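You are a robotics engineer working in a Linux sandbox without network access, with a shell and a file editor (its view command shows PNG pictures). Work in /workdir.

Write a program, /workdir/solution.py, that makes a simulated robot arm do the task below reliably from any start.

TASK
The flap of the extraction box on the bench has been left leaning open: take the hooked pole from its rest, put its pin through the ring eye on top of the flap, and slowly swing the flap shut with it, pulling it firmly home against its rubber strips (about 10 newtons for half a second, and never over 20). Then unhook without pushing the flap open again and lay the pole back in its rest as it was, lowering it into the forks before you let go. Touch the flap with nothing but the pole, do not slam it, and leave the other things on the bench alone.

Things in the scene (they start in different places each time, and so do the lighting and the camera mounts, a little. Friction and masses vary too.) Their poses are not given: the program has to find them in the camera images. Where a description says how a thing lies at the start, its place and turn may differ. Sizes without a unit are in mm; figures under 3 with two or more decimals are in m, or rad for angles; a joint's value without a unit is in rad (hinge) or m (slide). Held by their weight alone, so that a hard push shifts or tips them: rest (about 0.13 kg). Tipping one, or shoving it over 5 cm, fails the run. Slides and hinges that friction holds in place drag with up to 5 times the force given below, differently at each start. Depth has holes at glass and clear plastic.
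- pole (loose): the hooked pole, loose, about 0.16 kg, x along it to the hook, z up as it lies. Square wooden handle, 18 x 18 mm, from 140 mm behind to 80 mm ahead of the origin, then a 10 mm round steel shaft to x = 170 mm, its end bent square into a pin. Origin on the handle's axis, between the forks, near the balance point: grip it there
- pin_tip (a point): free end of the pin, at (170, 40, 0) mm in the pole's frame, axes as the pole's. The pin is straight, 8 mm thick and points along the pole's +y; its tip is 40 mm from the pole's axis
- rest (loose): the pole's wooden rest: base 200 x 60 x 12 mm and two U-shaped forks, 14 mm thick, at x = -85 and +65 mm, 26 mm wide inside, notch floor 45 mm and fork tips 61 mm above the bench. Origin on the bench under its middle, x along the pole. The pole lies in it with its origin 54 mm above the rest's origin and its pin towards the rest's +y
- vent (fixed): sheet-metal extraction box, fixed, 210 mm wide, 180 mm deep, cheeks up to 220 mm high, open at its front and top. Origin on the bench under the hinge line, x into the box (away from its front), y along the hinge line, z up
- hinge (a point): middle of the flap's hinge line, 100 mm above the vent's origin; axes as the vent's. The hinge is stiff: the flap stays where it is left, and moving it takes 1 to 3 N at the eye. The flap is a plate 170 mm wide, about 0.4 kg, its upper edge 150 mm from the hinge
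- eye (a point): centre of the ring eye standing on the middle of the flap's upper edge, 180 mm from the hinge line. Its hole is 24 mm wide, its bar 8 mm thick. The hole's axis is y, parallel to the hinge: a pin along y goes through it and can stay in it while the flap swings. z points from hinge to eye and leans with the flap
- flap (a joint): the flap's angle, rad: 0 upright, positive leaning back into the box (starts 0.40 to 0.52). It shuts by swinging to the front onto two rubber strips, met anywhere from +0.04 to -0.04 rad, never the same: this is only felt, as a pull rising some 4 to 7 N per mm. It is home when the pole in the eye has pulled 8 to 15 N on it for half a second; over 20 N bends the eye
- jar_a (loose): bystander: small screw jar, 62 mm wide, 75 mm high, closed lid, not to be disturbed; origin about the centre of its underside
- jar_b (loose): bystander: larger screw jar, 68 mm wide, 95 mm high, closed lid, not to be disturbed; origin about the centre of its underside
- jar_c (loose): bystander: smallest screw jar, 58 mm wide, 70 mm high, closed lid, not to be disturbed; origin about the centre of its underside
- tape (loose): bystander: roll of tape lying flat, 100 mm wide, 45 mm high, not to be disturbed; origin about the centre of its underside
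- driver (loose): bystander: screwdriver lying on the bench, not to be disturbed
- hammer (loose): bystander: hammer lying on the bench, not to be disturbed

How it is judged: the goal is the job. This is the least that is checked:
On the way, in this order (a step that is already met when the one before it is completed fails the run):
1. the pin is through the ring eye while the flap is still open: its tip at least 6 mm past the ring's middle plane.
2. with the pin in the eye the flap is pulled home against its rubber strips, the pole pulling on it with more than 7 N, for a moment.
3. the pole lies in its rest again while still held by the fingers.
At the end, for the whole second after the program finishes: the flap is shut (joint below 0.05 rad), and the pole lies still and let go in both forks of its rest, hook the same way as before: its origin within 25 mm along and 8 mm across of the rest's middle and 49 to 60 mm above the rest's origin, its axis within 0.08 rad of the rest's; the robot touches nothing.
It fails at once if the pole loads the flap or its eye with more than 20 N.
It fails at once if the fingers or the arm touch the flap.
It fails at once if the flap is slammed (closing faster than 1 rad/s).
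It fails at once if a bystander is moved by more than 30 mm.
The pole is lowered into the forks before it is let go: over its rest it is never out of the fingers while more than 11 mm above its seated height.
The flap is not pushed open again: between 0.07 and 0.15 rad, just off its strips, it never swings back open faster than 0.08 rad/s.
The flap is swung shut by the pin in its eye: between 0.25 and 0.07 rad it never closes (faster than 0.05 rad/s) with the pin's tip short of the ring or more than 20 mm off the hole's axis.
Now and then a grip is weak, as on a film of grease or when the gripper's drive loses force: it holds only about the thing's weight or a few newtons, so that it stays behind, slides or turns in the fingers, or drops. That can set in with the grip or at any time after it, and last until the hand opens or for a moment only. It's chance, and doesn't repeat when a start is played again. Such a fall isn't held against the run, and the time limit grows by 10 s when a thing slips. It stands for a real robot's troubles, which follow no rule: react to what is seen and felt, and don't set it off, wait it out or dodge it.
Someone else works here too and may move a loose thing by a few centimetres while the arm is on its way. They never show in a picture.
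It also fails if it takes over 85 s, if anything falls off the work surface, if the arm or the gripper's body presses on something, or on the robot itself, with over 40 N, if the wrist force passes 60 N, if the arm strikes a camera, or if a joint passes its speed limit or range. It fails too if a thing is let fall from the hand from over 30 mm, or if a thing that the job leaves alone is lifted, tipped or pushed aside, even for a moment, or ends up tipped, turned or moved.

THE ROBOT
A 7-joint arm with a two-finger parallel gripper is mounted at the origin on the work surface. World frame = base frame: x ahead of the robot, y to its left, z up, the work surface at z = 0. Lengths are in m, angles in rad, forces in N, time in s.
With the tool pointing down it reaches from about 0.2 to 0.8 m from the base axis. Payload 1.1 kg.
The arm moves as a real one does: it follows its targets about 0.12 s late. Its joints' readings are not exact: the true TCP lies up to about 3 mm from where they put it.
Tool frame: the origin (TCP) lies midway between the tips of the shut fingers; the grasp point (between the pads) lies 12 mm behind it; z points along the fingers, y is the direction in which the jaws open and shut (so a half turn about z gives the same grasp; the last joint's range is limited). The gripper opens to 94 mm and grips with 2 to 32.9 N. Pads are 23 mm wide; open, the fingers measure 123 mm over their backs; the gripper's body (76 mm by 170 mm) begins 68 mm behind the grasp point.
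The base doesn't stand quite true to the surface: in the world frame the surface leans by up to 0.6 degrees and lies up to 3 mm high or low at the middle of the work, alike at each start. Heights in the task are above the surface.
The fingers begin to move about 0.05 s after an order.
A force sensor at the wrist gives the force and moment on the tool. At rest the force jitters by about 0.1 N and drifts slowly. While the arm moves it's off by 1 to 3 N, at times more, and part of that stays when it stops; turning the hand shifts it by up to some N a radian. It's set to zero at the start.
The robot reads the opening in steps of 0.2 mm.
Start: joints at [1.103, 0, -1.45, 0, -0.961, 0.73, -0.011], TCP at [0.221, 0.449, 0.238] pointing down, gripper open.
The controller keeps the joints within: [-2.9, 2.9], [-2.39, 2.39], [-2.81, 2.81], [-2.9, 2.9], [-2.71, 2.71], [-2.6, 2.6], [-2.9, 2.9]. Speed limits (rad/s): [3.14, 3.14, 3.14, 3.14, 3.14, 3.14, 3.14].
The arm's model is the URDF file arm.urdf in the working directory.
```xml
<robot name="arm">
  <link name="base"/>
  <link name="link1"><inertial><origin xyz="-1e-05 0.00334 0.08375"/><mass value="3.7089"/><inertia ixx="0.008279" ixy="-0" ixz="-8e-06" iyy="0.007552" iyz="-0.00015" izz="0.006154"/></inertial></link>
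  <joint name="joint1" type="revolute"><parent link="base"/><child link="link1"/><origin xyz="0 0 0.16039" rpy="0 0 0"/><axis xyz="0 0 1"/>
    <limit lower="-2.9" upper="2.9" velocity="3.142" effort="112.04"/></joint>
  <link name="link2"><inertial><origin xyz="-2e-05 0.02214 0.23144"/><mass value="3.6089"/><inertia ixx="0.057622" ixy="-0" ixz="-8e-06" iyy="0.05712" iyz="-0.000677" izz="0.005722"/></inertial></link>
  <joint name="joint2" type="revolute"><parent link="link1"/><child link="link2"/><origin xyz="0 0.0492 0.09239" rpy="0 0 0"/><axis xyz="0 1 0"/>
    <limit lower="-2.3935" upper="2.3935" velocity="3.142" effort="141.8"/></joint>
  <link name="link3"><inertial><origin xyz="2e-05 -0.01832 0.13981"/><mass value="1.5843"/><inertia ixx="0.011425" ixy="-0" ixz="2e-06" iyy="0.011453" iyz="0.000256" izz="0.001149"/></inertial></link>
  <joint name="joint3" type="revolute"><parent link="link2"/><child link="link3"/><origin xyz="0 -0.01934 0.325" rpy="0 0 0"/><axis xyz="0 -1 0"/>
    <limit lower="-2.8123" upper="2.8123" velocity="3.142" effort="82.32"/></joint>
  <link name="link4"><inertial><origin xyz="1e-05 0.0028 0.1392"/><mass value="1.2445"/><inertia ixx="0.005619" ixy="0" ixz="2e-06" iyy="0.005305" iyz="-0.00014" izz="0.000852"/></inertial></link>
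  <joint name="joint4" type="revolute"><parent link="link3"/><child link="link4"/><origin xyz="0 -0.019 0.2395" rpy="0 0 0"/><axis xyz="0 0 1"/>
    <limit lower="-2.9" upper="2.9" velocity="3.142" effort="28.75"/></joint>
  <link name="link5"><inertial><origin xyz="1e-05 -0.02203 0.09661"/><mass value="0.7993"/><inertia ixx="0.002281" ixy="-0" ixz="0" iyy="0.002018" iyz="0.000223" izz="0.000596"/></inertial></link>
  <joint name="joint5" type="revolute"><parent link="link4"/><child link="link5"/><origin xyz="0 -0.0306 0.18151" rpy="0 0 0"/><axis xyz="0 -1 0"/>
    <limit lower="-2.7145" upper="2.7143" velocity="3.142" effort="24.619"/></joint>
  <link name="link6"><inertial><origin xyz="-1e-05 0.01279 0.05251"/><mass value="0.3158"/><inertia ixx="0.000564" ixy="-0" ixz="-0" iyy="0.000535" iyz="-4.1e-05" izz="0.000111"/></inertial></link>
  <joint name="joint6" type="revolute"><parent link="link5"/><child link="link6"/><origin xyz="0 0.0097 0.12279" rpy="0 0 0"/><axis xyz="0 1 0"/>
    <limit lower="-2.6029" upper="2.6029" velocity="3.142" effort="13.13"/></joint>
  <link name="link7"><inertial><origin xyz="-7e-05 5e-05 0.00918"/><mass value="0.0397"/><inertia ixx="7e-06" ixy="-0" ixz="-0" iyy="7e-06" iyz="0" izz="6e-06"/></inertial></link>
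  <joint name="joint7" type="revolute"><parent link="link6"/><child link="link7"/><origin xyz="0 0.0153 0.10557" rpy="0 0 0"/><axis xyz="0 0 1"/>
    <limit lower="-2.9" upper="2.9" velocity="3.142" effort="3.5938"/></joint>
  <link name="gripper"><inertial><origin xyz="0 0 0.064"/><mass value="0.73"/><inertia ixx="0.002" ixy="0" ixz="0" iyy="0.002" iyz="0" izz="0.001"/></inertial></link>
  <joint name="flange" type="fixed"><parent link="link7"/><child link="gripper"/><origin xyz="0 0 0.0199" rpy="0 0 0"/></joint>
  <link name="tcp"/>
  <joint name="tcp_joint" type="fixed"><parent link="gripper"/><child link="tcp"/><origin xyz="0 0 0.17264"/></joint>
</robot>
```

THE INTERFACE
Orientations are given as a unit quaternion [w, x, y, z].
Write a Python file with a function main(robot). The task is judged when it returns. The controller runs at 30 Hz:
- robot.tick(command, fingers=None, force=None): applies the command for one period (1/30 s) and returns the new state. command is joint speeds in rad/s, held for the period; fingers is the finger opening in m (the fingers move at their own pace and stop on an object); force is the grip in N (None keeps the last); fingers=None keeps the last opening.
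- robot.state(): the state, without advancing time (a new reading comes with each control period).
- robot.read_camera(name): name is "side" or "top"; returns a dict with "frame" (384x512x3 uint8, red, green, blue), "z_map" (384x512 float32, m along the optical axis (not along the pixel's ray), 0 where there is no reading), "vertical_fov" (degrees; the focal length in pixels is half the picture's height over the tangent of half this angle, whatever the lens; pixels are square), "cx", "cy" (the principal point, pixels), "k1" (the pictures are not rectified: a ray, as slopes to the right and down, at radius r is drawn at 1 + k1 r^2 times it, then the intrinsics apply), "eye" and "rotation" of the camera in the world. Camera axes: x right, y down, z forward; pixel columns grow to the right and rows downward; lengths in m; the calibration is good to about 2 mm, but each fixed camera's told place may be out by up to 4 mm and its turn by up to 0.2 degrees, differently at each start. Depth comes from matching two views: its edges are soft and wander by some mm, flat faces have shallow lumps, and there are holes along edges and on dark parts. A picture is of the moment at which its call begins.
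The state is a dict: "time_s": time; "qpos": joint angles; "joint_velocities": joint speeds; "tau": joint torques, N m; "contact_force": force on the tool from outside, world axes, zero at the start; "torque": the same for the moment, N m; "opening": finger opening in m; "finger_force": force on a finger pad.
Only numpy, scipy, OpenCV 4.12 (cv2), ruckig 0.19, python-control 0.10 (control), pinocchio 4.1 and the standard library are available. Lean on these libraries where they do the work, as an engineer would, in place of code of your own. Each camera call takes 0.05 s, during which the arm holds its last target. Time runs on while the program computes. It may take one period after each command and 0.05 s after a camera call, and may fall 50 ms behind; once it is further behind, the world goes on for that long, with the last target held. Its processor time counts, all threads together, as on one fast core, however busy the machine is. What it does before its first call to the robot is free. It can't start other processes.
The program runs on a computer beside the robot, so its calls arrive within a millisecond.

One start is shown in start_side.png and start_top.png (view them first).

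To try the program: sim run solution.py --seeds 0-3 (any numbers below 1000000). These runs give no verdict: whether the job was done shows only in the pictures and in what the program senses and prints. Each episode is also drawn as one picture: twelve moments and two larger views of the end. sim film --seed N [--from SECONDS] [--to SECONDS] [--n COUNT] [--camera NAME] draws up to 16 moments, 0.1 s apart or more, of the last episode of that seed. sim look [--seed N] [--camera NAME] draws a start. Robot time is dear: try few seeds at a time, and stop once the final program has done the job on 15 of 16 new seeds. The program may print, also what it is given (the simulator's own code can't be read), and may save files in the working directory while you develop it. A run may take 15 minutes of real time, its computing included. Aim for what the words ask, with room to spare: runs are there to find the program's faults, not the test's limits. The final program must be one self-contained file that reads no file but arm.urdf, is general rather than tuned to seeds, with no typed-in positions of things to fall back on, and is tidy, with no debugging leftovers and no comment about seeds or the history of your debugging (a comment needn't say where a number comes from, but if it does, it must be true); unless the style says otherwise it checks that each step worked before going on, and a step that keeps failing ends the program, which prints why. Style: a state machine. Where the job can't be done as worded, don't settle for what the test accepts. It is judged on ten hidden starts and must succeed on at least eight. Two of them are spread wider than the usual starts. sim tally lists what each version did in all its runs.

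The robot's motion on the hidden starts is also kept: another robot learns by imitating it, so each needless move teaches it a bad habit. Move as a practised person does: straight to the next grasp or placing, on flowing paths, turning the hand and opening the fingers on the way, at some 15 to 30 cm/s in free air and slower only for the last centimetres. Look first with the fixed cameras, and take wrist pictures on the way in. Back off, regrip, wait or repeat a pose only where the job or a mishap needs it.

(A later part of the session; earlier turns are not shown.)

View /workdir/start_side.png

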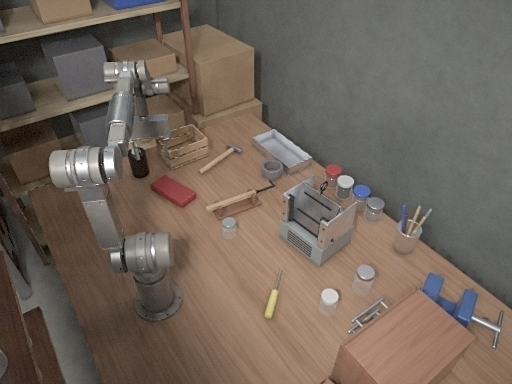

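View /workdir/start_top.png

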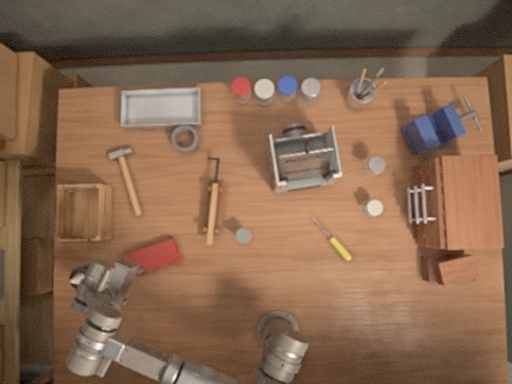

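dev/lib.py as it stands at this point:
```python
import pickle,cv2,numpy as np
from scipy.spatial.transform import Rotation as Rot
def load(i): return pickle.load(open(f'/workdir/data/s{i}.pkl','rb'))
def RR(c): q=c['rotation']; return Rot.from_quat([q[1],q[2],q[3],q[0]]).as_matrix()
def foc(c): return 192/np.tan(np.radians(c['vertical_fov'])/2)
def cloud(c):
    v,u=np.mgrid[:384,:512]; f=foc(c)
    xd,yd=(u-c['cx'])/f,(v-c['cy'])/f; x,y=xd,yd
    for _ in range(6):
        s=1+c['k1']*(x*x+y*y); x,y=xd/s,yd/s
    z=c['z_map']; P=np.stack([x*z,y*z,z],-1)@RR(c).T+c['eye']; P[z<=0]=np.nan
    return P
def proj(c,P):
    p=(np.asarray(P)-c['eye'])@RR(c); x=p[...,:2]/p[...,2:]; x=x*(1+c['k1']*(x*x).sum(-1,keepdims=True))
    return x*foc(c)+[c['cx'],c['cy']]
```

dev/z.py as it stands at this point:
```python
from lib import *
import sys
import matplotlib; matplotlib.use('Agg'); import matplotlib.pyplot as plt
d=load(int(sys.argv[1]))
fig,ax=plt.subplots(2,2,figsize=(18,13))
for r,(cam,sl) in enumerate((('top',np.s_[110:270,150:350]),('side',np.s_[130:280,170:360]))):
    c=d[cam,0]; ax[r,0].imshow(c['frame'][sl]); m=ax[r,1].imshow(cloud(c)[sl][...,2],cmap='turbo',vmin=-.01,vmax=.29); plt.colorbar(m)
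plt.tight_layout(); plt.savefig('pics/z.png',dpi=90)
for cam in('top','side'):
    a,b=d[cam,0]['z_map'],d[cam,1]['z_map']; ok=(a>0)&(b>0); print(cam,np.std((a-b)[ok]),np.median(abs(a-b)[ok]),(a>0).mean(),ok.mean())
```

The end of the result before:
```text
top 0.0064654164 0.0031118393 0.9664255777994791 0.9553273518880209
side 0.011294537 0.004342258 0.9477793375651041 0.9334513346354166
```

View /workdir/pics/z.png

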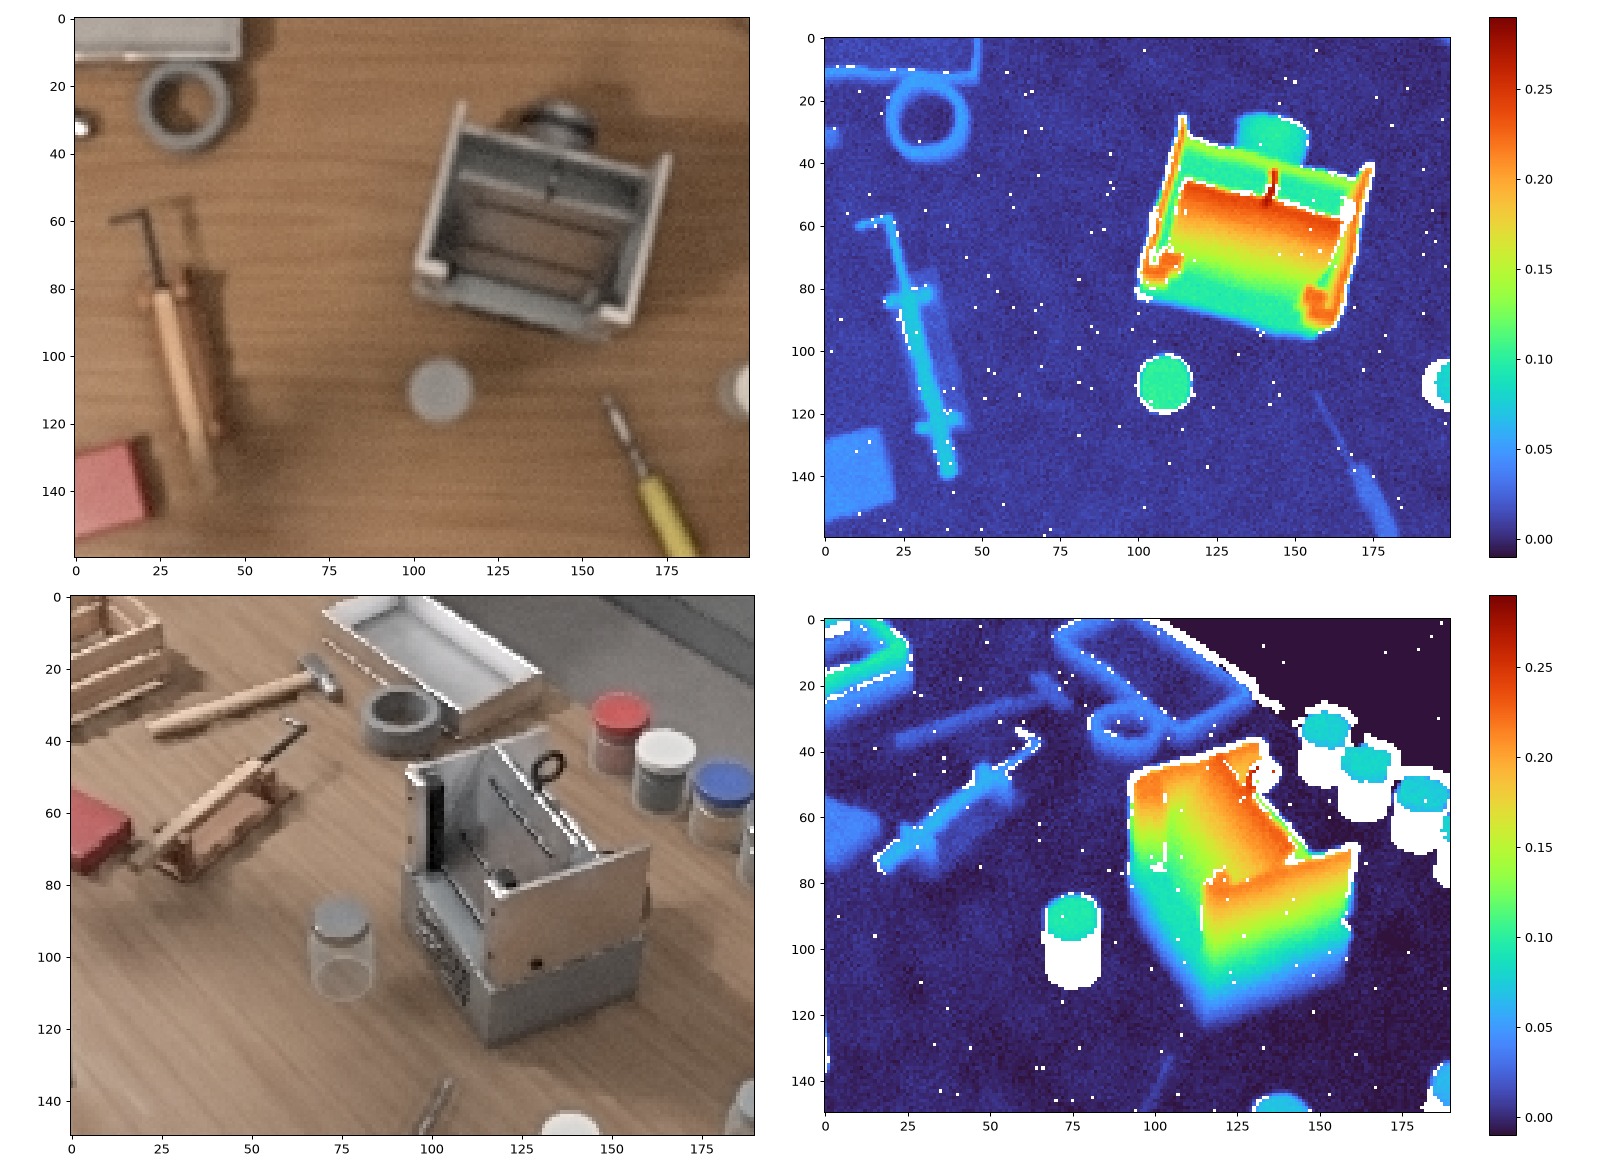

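```bash
cd /workdir; cat > dev/geo.py <<'E'
from lib import *
from scipy.optimize import least_squares
import matplotlib; matplotlib.use('Agg'); import matplotlib.pyplot as plt
def avg(d,cam):
    c=dict(d[cam,0]); Z=np.stack([d[cam,k]['z_map'] for k in range(3)]); n=(Z>0).sum(0); c['z_map']=np.where(n>=2,Z.sum(0)/np.maximum(n,1),0); return c
def plane(P):
    Q=P.reshape(-1,3); Q=Q[(Q[:,0]>.1)&(Q[:,0]<.8)&(abs(Q[:,1])<.5)&(abs(Q[:,2])<.02)]
    A=np.c_[Q[:,:2]-[.5,0],np.ones(len(Q))]; ok=np.ones(len(Q),bool)
    for t in(.008,.006,.005):
        w=np.linalg.lstsq(A[ok],Q[ok,2],rcond=None)[0]; ok=abs(A@w-Q[:,2])<t
    return w
al={'top':[],'side':[]}
for i in range(16):
    d=load(i); C={}
    for cam in al:
        P=cloud(avg(d,cam)); w=plane(P); print(i,cam,np.round(w*1000,1),end=' ')
        P[...,2]-=(P[...,0]-.5)*w[0]+P[...,1]*w[1]+w[2]; C[cam]=P
    P=C['top']; m=((P[...,2]>.11)&(P[...,0]>.4)&(P[...,0]<.8)&(P[...,1]>-.42)&(P[...,1]<.3))
    n,l,s,_=cv2.connectedComponentsWithStats(cv2.dilate(m.astype('u1'),np.ones((3,3)))); k=1+np.argmax(s[1:,4]); Q=P[(l==k)&m]
    (cx,cy),wh,a=cv2.minAreaRect(Q[Q[:,2]>.19,:2].astype('f4')); a=np.radians((a+45)%90-45)
    def loc(Q,p): c,s=np.cos(p[2]),np.sin(p[2]); D=Q-[p[0],p[1],0]; return np.c_[D[:,0]*c+D[:,1]*s,-D[:,0]*s+D[:,1]*c,D[:,2]]
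    p=[cx-.06*np.cos(a),cy-.06*np.sin(a),a,.46]
    L=loc(Q,p); F=Q[(abs(L[:,1])<.07)&(L[:,2]>.125)&(L[:,2]<.22)&(abs(L[:,0]-(L[:,2]-.1)*.5)<.02)]; Ch=Q[(abs(L[:,1])>.09)&(L[:,2]>.205)&(L[:,0]>.02)]
    def res(p):
        L=loc(F,p); return np.r_[L[:,0]*np.cos(p[3])-(L[:,2]-.1)*np.sin(p[3]),abs(loc(Ch,p)[:,1])-.101]
    p=least_squares(res,p,loss='soft_l1',f_scale=.002).x; print(np.round(p,3))
    for cam in al:
        L=loc(C[cam].reshape(-1,3),p); al[cam].append(L[(abs(L[:,0]-.06)<.16)&(abs(L[:,1])<.13)&(L[:,2]>.01)])
fig,ax=plt.subplots(2,4,figsize=(24,13))
for r,cam in enumerate(al):
    L=np.vstack(al[cam])*1000
    for a,m,(i,j) in zip(ax[r],(abs(L[:,1])<70,abs(L[:,1])>75,L[:,2]>150,(L[:,0]>30)&(L[:,0]<110)),((0,2),(0,2),(0,1),(1,2))):
        a.plot(L[m,i],L[m,j],',k',alpha=.6); a.set_aspect(1); a.grid(alpha=.4); a.locator_params(nbins=16)
plt.tight_layout(); plt.savefig('pics/z.png',dpi=80)
E
python3 dev/geo.py
```

View /workdir/pics/z.png

```text
0 top [-5.5  6.6  6.1] 0 side [-6.8  7.5 -3.1] [ 0.514 -0.035 -0.24   0.479]
1 top [-4.2  9.7  0.9] 1 side [-5.3  7.1 -0.1] [ 0.602 -0.058  0.231  0.479]
2 top [-4.4  8.   1.8] 2 side [-6.2  7.2 -1.2] [ 0.588 -0.156 -0.203  0.501]
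3 top [-5.1  3.8  6.3] 3 side [-3.8  4.3 -4. ] [ 0.584 -0.061  0.057  0.488]
4 top [-3.9  7.9  3.2] 4 side [-0.6  6.2  7.8] [ 0.496 -0.059 -0.233  0.445]
5 top [-4.   6.9  1.8] 5 side [-2.8  8.2  5.6] [ 0.605  0.039 -0.128  0.42 ]
6 top [-2.4  5.1  3.8] 6 side [-1.9  5.6  8.4] [ 0.551 -0.039 -0.046  0.479]
7 top [-4.6  5.8  4.5] 7 side [-4.4  4.6 -0.7] [ 0.551 -0.015  0.148  0.422]
8 top [-1.4  6.2  3.9] 8 side [-4.2  7.   5. ] [ 0.571 -0.099 -0.145  0.504]
9 top [-4.   6.2  1. ] 9 side [-6.6  8.5 -0.7] [ 0.543 -0.046  0.141  0.41 ]
10 top [-6.2  7.3 -3. ] 10 side [-2.4  8.   4.5] [ 0.491 -0.191 -0.235  0.515]
11 top [-2.4  8.7  0.2] 11 side [-2.2  6.2 -0.6] [ 0.562 -0.083 -0.153  0.523]
12 top [-7.3 10.3 -0.6] 12 side [-2.9  8.1  5.3] [ 0.582 -0.209 -0.178  0.453]
13 top [-3.7  6.7 -0. ] 13 side [-2.1  6.7  2.7] [ 0.512 -0.164  0.173  0.455]
14 top [-0.7  8.5  8.8] 14 side [-8.8  7.2  0.7] [ 0.543 -0.003 -0.121  0.505]
15 top [-6.1  7.7  1.8] 15 side [-5.6  6.  -1.3] [ 0.609 -0.05  -0.208  0.467]
```

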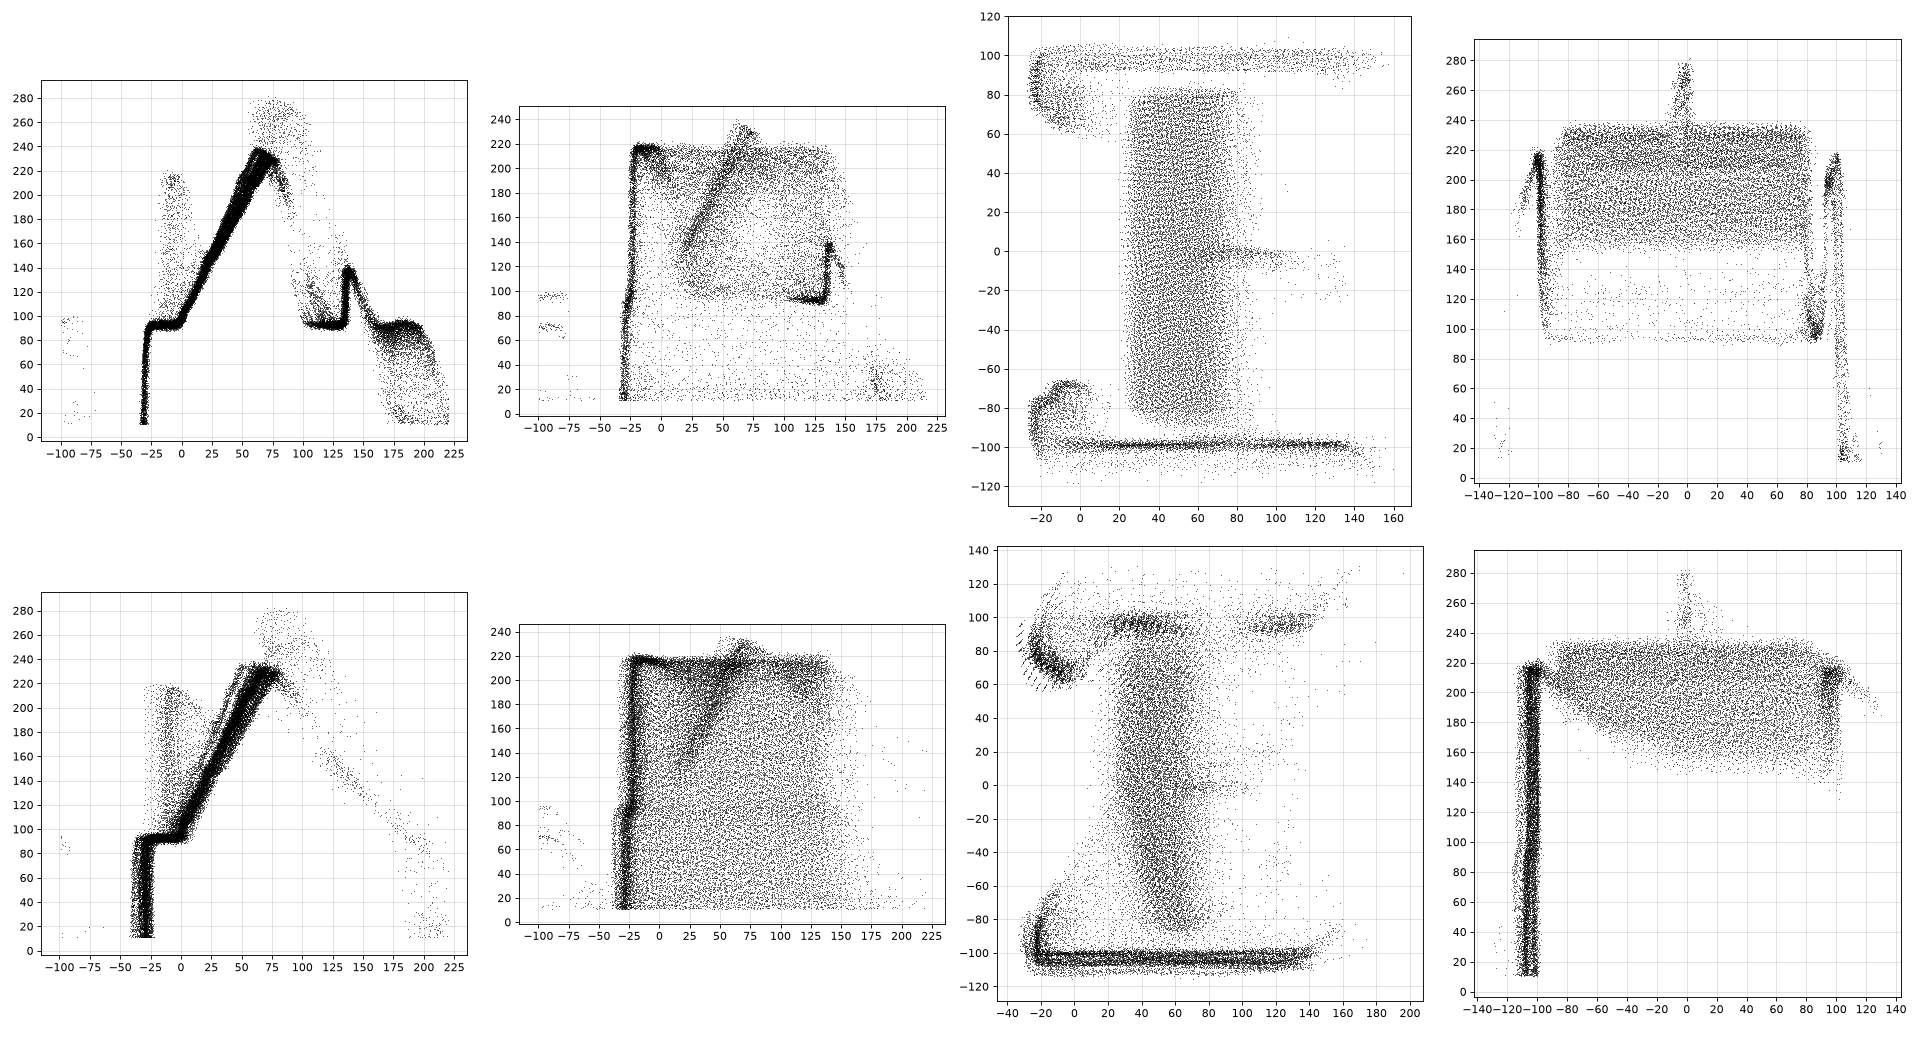

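```bash
cd /workdir; cat > dev/core.py <<'E'
import numpy as np, cv2, pinocchio as pin
from scipy.optimize import least_squares
from scipy.spatial.transform import Rotation
cv2.setNumThreads(1)
MM=1e-3
def pose(xyz=(0,0,0),yaw=0.,pitch=0.,roll=0.):
    return pin.SE3(pin.rpy.rpyToMatrix(float(roll),float(pitch),float(yaw)),np.array(xyz,float))
def to_local(T,p): return (p-T.translation)@T.rotation
def to_world(T,p): return p@T.rotation.T+T.translation
class Shape:
    def __init__(s,*parts):
        a=np.array(parts,float)*MM
        s.lo,s.hi,s.round=a[:,0:6:2],a[:,1:6:2],a[:,6]
        s.centre=(s.lo+s.hi)/2; s.half=(s.hi-s.lo)/2-s.round[:,None]
    def distance(s,p):
        q=np.abs(p.T[:,None,:]-s.centre.T[:,:,None])-s.half.T[:,:,None]
        out=np.maximum(q,0)
        return (np.sqrt((out*out).sum(0))+np.minimum(q.max(0),0)-s.round[:,None]).min(0)
    def top(s,xy):
        inside=((xy[...,None,:]>=s.lo[:,:2])&(xy[...,None,:]<=s.hi[:,:2])).all(-1)
        return (inside*s.hi[:,2]).max(-1)
POLE_P=[(-140,80,-9,9,-9,9,2),(70,175,-5,5,-5,5,5),(166,174,-4,40,-4,4,4)]
REST_P=[(-100,100,-30,30,0,12,0)]+[b for x in(-85,65) for b in((x-7,x+7,-23,23,0,45,0),(x-7,x+7,13,23,0,61,0),(x-7,x+7,-23,-13,0,61,0))]
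POLE=Shape(*POLE_P); REST=Shape(*REST_P)
LOADED=Shape(*REST_P,*[(a,b,c,d,e+54,f+54,r) for a,b,c,d,e,f,r in POLE_P])
VENT_OUT=Shape((-35,145,-105,105,0,92,0),(-26,140,95,105,0,220,0),(-26,140,-105,-95,0,220,0),(-26,-4,70,105,0,220,0),(-26,-4,-105,-70,0,220,0),
  *[(x,x+10,-85,85,0,100+(x+8)*2,0) for x in range(0,61,10)])
class Camera:
    def __init__(s,shot):
        s.f=shot['frame'].shape[0]/2/np.tan(np.radians(shot['vertical_fov'])/2); s.c=np.array([shot['cx'],shot['cy']]); s.k1=shot['k1']
        s.T=pin.SE3(Rotation.from_quat(np.roll(shot['rotation'],-1)).as_matrix(),np.array(shot['eye'],float))
        v,u=np.indices(shot['z_map'].shape); d=(np.dstack([u,v])-s.c)/s.f; r=d
        for _ in range(4): r=d/(1+s.k1*(r*r).sum(-1,keepdims=True))
        s.rays=np.dstack([r,np.ones(u.shape)])
    def project(s,p):
        p=to_local(s.T,p); r=p[...,:2]/p[...,2:]
        return r*(1+s.k1*(r*r).sum(-1,keepdims=True))*s.f+s.c
    def points(s,z):
        ok=z>0
        return to_world(s.T,s.rays[ok]*z[ok,None])
def mean_depth(shots):
    Z=np.stack([s['z_map'] for s in shots]); n=(Z>0).sum(0); return Z.sum(0)/np.maximum(n,1)
def bench(P):
    Q=P[::5]; Q=Q[(Q[:,0]>.15)&(Q[:,0]<.8)&(abs(Q[:,1])<.5)&(abs(Q[:,2])<.025)]
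    A=np.c_[Q[:,:2],np.ones(len(Q))]; ok=np.ones(len(Q),bool)
    for t in(.010,.007,.006,.006):
        w=np.linalg.lstsq(A[ok],Q[ok,2],rcond=None)[0]; ok=abs(A@w-Q[:,2])<t
    return w
def bench_pose(w): return pose((0,0,w[2]),0,-w[0],w[1])
CELL=.005; LO=np.array([.05,-.6]); N=(180,240)
def height_map(P):
    ij=((P[:,:2]-LO)/CELL+.5).astype(int); ok=((ij>=0)&(ij<N)).all(1)&(P[:,2]<.3)
    H=np.zeros(N,'f4'); np.maximum.at(H,tuple(ij[ok].T),P[ok,2].astype('f4')); return H
def search(H,shape,yaws,cap,margin=.015):
    best=(1e9,)
    mid=(shape.lo.min(0)+shape.hi.max(0))[:2]/2; half=(shape.hi.max(0)-shape.lo.min(0))[:2]/2+margin
    H=np.minimum(H,cap).astype('f4')
    for yaw in yaws:
        R=pose(yaw=yaw).rotation[:2,:2]; n=(np.abs(R)@half/CELL).astype(int)
        g=np.moveaxis(np.mgrid[-n[0]:n[0]+1,-n[1]:n[1]+1],0,-1)*CELL@R
        m=(np.abs(g)<half).all(-1).astype('f4'); t=np.minimum(shape.top(g+mid),cap).astype('f4')
        S=cv2.matchTemplate(H,t,cv2.TM_SQDIFF,mask=m)/(t*t*m).sum()
        i=np.unravel_index(S.argmin(),S.shape)
        if S[i]<best[0]: best=(S[i],*(LO+(i+n)*CELL-R@mid),yaw)
    return best
E
cat > dev/t1.py <<'E'
from lib import load
from core import *
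import time,pickle
import matplotlib; matplotlib.use('Agg'); import matplotlib.pyplot as plt
al={'top':[],'side':[]}
for i in range(16):
    d=load(i); C={}
    for n in al:
        c=Camera(d[n,0]); z=mean_depth([d[n,k] for k in range(3)]); c.T=bench_pose(bench(c.points(z))).inverse()*c.T; C[n]=c.points(z)
    t=time.time(); H=height_map(C['top']); v=search(H,VENT_OUT,np.arange(-.7,.71,.1),.25); t1=time.time(); r=search(H,LOADED,np.arange(-.8,.81,.07),.08); t2=time.time()
    print(i,np.round(v,3),np.round(r,3),round(t1-t,3),round(t2-t1,3),end=' ')
    p0=np.array(r[1:])
    for n in al:
        L=to_local(pose((*p0[:2],0),p0[2]),C[n]); Q=C[n][(LOADED.distance(L)<.015)&(L[:,2]>.04)]
        p=least_squares(lambda p:LOADED.distance(to_local(pose((*p[:2],0),p[2]),Q)),p0,loss='cauchy',f_scale=.003,x_scale=[1,1,8]).x
        print(np.round(p*1000,1),end=' ')
        L=to_local(pose((*p[:2],0),p[2]),C[n]); al[n].append(L[(abs(L[:,0]-.02)<.18)&(abs(L[:,1])<.055)&(L[:,2]>.006)&(L[:,2]<.08)])
    print()
fig,ax=plt.subplots(5,2,figsize=(24,16))
for r,cam in enumerate(al):
    L=np.vstack(al[cam])*1000
    for a,m,(i,j) in zip(ax[:,r],(L[:,2]>45,L[:,2]<20,abs(L[:,1])<4,abs(L[:,0]+10)<50,abs(L[:,0]+85)<5),((0,1),(0,1),(0,2),(1,2),(1,2))):
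        a.plot(L[m,i],L[m,j],'.k',ms=1.5); a.set_aspect(1); a.grid(alpha=.4); a.locator_params(nbins=12)
plt.tight_layout(); plt.savefig('pics/z.png',dpi=80)
E
OMP_NUM_THREADS=1 python3 dev/t1.py
```

View /workdir/pics/z.png

```text
0 [ 0.232  0.516 -0.039 -0.2  ] [0.302 0.434 0.321 0.25 ] 0.064 0.076 [437.1 320.9 265.4] [435.9 325.5 276. ] 
1 [ 0.223  0.606 -0.056  0.2  ] [ 0.259  0.412  0.196 -0.03 ] 0.06 0.074 [412.1 198.1  -5.9] [411.3 194.6   2.6] 
2 [ 0.261  0.591 -0.154 -0.2  ] [0.245 0.448 0.244 0.04 ] 0.061 0.075 [445.6 245.   26.3] [445.1 245.8  31.6] 
3 [ 0.236  0.585 -0.06  -0.   ] [0.164 0.478 0.199 0.04 ] 0.059 0.077 [479.1 200.2  28.3] [484.6 209.2  54.6] 
4 [ 0.203  0.496 -0.064 -0.2  ] [0.205 0.468 0.214 0.04 ] 0.064 0.078 [466.1 217.   36.6] [468.5 218.2  31. ] 
5 [ 0.206  0.605  0.04  -0.1  ] [0.304 0.448 0.209 0.04 ] 0.065 0.077 [437.1 207.8  34.2] [435.1 210.   55.7] 
6 [ 0.235  0.555 -0.045 -0.   ] [ 0.262  0.517  0.138 -0.17 ] 0.06 0.075 [ 522.3  137.6 -187.6] [ 518.3  140.9 -201. ] 
7 [ 0.221  0.551 -0.021  0.2  ] [ 0.164  0.502  0.212 -0.1  ] 0.062 0.076 [504.  211.4 -85.6] [ 506.   211.5 -115.8] 
8 [ 0.248  0.575 -0.105 -0.1  ] [ 0.291  0.502  0.167 -0.1  ] 0.062 0.081 [504.9 163.6 -48.2] [502.3 167.8 -66.4] 
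9 [ 0.204  0.545 -0.045  0.1  ] [ 0.297  0.392  0.248 -0.17 ] 0.061 0.076 [ 386.2  251.4 -197.5] [ 374.   256.2 -185.7] 
10 [ 0.267  0.496 -0.194 -0.2  ] [0.18  0.409 0.152 0.18 ] 0.066 0.08 [410.5 153.3 175.5] [417.8 158.8 175.3] 
11 [ 0.262  0.566 -0.084 -0.2  ] [ 0.277  0.377  0.268 -0.17 ] 0.067 0.079 [ 380.1  268.6 -149.7] [ 380.6  270.5 -151.3] 
12 [ 0.273  0.581 -0.204 -0.2  ] [0.211 0.393 0.248 0.11 ] 0.067 0.081 [388.2 247.6 112.2] [389.8 251.9 133.8] 
13 [ 0.202  0.516 -0.166  0.2  ] [0.295 0.384 0.227 0.18 ] 0.064 0.078 [382.  227.8 164.9] [377.6 225.6 174.7] 
14 [ 0.227  0.545 -0.01  -0.1  ] [ 0.222  0.427  0.273 -0.17 ] 0.065 0.077 [ 425.9  272.4 -156.9] [ 420.5  270.  -142.9] 
15 [ 0.239  0.611 -0.054 -0.2  ] [0.25  0.408 0.193 0.11 ] 0.063 0.076 [409.7 191.8 112. ] [407.5 195.  112.6]
```

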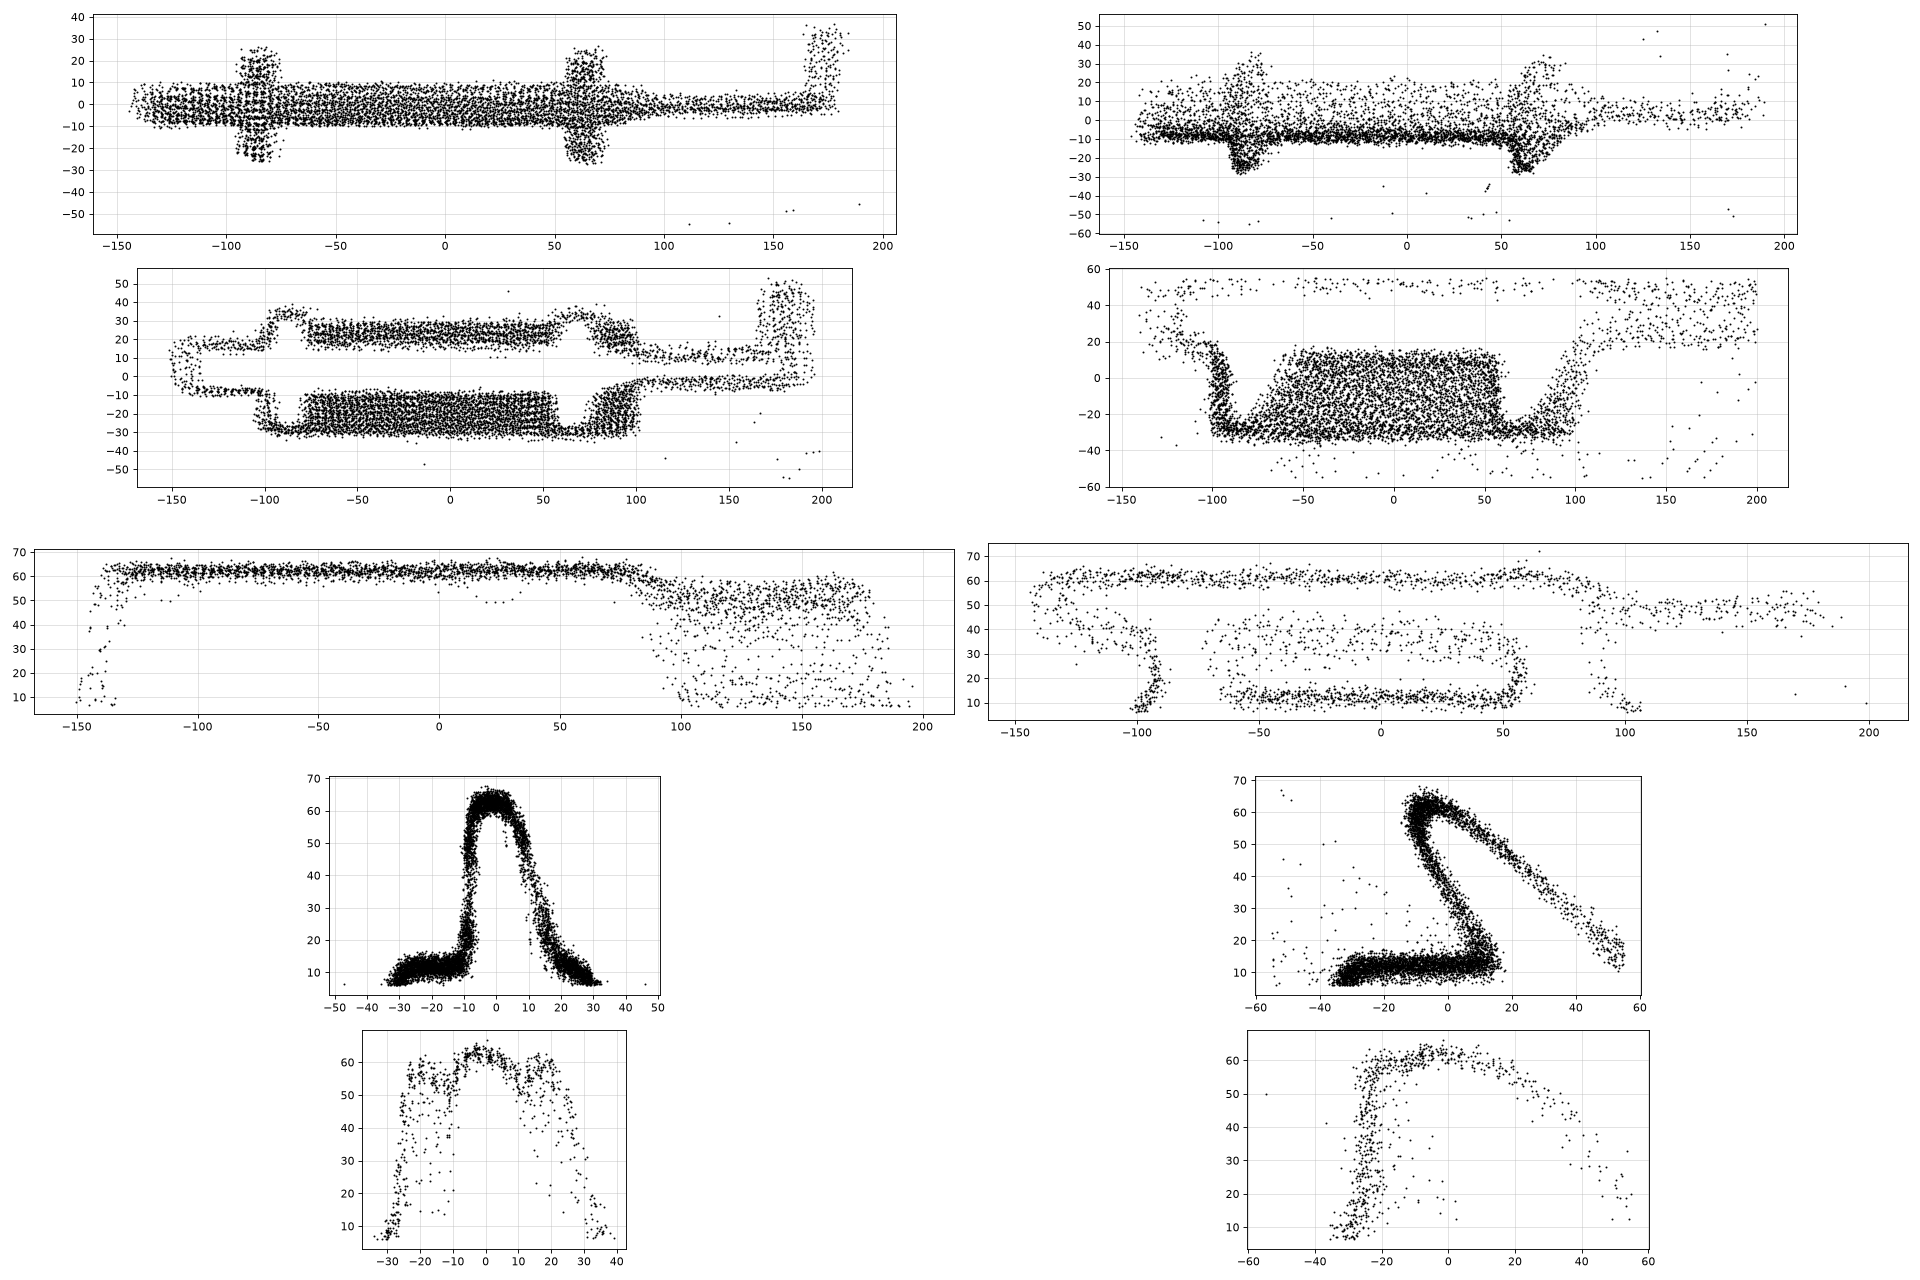

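```bash
cd /workdir; cat dev/core.py > dev/proto.py; cat >> dev/proto.py <<'E'
import pickle
DT=1/30
class Arm:
    def __init__(s,robot):
        s.robot=robot; s.model=pin.buildModelFromUrdf('arm.urdf'); s.data=s.model.createData(); s.tcp=s.model.getFrameId('tcp')
        s.st=robot.state(); s.q=np.array(s.st['qpos']); s.moves=[]; s.log=[]; s.fingers=None; s.grip=None; s.tag=''
    def setup(s,B):
        s.B=B; s.x=s.vec(s.fk(s.q))
    TOOL=pose((0,0,-.012),0,np.pi)
    def fk(s,q):
        pin.framesForwardKinematics(s.model,s.data,q); return s.B.inverse()*s.data.oMf[s.tcp]*s.TOOL.inverse()
    def vec(s,T): return np.r_[T.translation,pin.rpy.matrixToRpy(T.rotation)[::-1]]
    def goal(s): return s.x+sum(m[0]*(1-s.prof(m[2]/m[1])) for m in s.moves)
    def prof(s,u): u=min(u,1); return u**3*(10-15*u+6*u*u)
    def go(s,x,T): s.moves.append([np.array(x)-s.goal(),T,0.])
    def tick(s):
        for m in s.moves:
            s.x=s.x+m[0]*(s.prof((m[2]+DT)/m[1])-s.prof(m[2]/m[1])); m[2]+=DT
        s.moves=[m for m in s.moves if m[2]<m[1]]
        T=s.B*pose(s.x[:3],*s.x[3:])*s.TOOL; q=s.q.copy()
        for _ in range(3):
            J=pin.computeFrameJacobian(s.model,s.data,q,s.tcp); pin.framesForwardKinematics(s.model,s.data,q)
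            e=pin.log6(s.data.oMf[s.tcp].actInv(T)).vector
            q=q+J.T@np.linalg.solve(J@J.T+1e-5*np.eye(6),e)
        s.st=s.robot.tick((q-s.q)/DT,s.fingers,s.grip); s.q=q
        s.log.append(dict(s.st,x=s.x.copy(),qc=q.copy(),h=s.vec(s.fk(np.array(s.st['qpos']))),tag=s.tag))
    def run(s,t=None):
        if t is None:
            while s.moves: s.tick()
        else:
            for _ in range(round(t/DT)): s.tick()
def main(robot):
    a=Arm(robot); pics={}
    def snap(k):
        pics[k]={n:[robot.read_camera(n) for _ in range(2)] for n in('top','side')}; pics[k]['h']=a.log[-1]['h'] if a.log else None; a.tag=k; return pics[k]
    sh=snap('start'); W={};C={};cam={}
    for n in('top','side'):
        c=cam[n]=Camera(sh[n][0]); z=mean_depth(sh[n]); W[n]=bench(c.points(z)); c.T=bench_pose(W[n]).inverse()*c.T; C[n]=c.points(z)
    a.setup(bench_pose((W['top']+W['side'])/2))
    H=height_map(C['top']); v=search(H,VENT_OUT,np.arange(-.7,.71,.1),.25); r=search(H,LOADED,np.arange(-.8,.81,.07),.08)
    p0=np.array(r[1:]); P=C['top']; L=to_local(pose((*p0[:2],0),p0[2]),P); Q=P[(LOADED.distance(L)<.015)&(L[:,2]>.04)]
    r=least_squares(lambda p:LOADED.distance(to_local(pose((*p[:2],0),p[2]),Q)),p0,loss='cauchy',f_scale=.003,x_scale=[1,1,8]).x
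    p=np.r_[v[1:],.46]; loc=lambda Q,p:to_local(pose((*p[:2],0),p[2]),Q)
    for _ in range(2):
        L=loc(P,p); F=P[(abs(L[:,1])<.06)&(L[:,2]>.125)&(L[:,2]<.22)&(abs(L[:,0]-(L[:,2]-.1)*.5)<.02)]; Ch=P[(abs(abs(L[:,1])-.1)<.02)&(L[:,2]>.205)&(L[:,0]>.02)&(L[:,0]<.15)]
        def res(p):
            L=loc(F,p); return np.r_[L[:,0]*np.cos(p[3])-(L[:,2]-.1)*np.sin(p[3])+.004,abs(loc(Ch,p)[:,1])-.1]
        p=least_squares(res,p,loss='soft_l1',f_scale=.002).x
    print(r,p); V=pose((*p[:2],0),p[2]); th=p[3]; tilt=-.3
    g=np.r_[r[:2],.054,r[2],tilt,0]; up=np.array([0,0,1,0,0,0.])
    a.fingers=.05; a.go(g+.09*up,2); a.run(); snap('above'); a.go(g,1.2); a.run(); a.run(.3); snap('at')
    a.fingers=0; a.grip=32.9; a.run(1); a.go(g+.05*up,.8); a.run(); a.run(.3); snap('lifted')
    def hand(th,dx,y,dz=0): return np.r_[to_world(V,np.array([.18*np.sin(th)-.17+dx,y,.1+.18*np.cos(th)+dz])),p[2],tilt,0]
    a.go(g+.21*up,1.1); a.run(.7); a.go(hand(th,-.05,-.06),1.8); a.run(1.3); a.go(hand(th,0,-.06),1); a.run(); a.run(.4); snap('hover')
    def guard(lim):
        f0=a.st['contact_force'].copy()
        while a.moves:
            a.tick()
            if np.linalg.norm(a.st['contact_force']-f0)>lim: a.moves=[]; print('guard',a.tag)
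    a.go(hand(th,0,-.02),2); guard(5); a.run(.4); snap('in'); f0=a.st['contact_force'].copy()
    t=th
    while t>-.1:
        t-=DT*(.15 if t>.09 else .025); a.x=hand(t,-.008,-.02) if t<th-.05 else hand(t,-.008*(th-t)/.05,-.02); a.tick()
        if -(a.st['contact_force']-f0)@V.rotation[:,0]>9.5: break
    print('home',t); a.tag='hold'; a.run(1); snap('home'); a.go(hand(t,0,-.02),.8); a.run(); a.go(hand(t,0,-.06),1); a.run(); a.run(.3); snap('out')
    a.go(hand(t,-.05,-.06),.8); a.run(.4); a.go(g+.22*up,1.8); a.run(1.2); a.go(g+.03*up,1.3); a.run(); a.run(.3); snap('over')
    a.go(g-.004*up,2.5); guard(5); a.run(.3); a.tag='open'; a.fingers=.05; a.run(.6); a.go(g+.1*up,1); a.run(); snap('end')
    import os; i=0
    while os.path.exists(f'data/p{i}.pkl'): i+=1
    pickle.dump(dict(pics=pics,log=a.log,V=p,r=r),open(f'data/p{i}.pkl','wb'))
E
sim run dev/proto.py --seeds 0-2; ls pics
```

```text
seed 0: ran (35.42 s, 0.55 s of it while the program computed)
  peaks (forces smoothed over 0.04 s; joint_speed as a share of its limit): {'wrist_N': 40.15, 'joint_speed': 0.34}
  printed:
    [0.43663878 0.3217891  0.27468968] [ 0.51894283 -0.03491149 -0.23035765  0.46820088]
    home -0.10013245527651952
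    guard over
seed 1: ran (34.92 s, 0.65 s of it while the program computed)
  peaks (forces smoothed over 0.04 s; joint_speed as a share of its limit): {'wrist_N': 11.31, 'joint_speed': 0.51}
  printed:
    [ 0.40956471  0.19844653 -0.01050414] [ 0.60553708 -0.05539539  0.23217066  0.48273552]
    guard hover
    home -0.10059780839294186
    guard over
seed 2: ran (35.24 s, 0.54 s of it while the program computed)
  peaks (forces smoothed over 0.04 s; joint_speed as a share of its limit): {'wrist_N': 23.8, 'joint_speed': 0.33}
  printed:
    [0.4659952  0.21727795 0.03803753] [ 0.50161506 -0.05886312 -0.23494033  0.42600169]
    home -0.1006649807790685
    guard over
seed 0 drawn, picture: /workdir/pics/film_19_0.png
seed 1 drawn, picture: /workdir/pics/film_19_1.png
seed 2 drawn, picture: /workdir/pics/film_19_2.png
3 run
film_19_0.png
film_19_1.png
film_19_2.png
m_side0.png
m_side1.png
m_top0.png
m_top1.png
z.png
```

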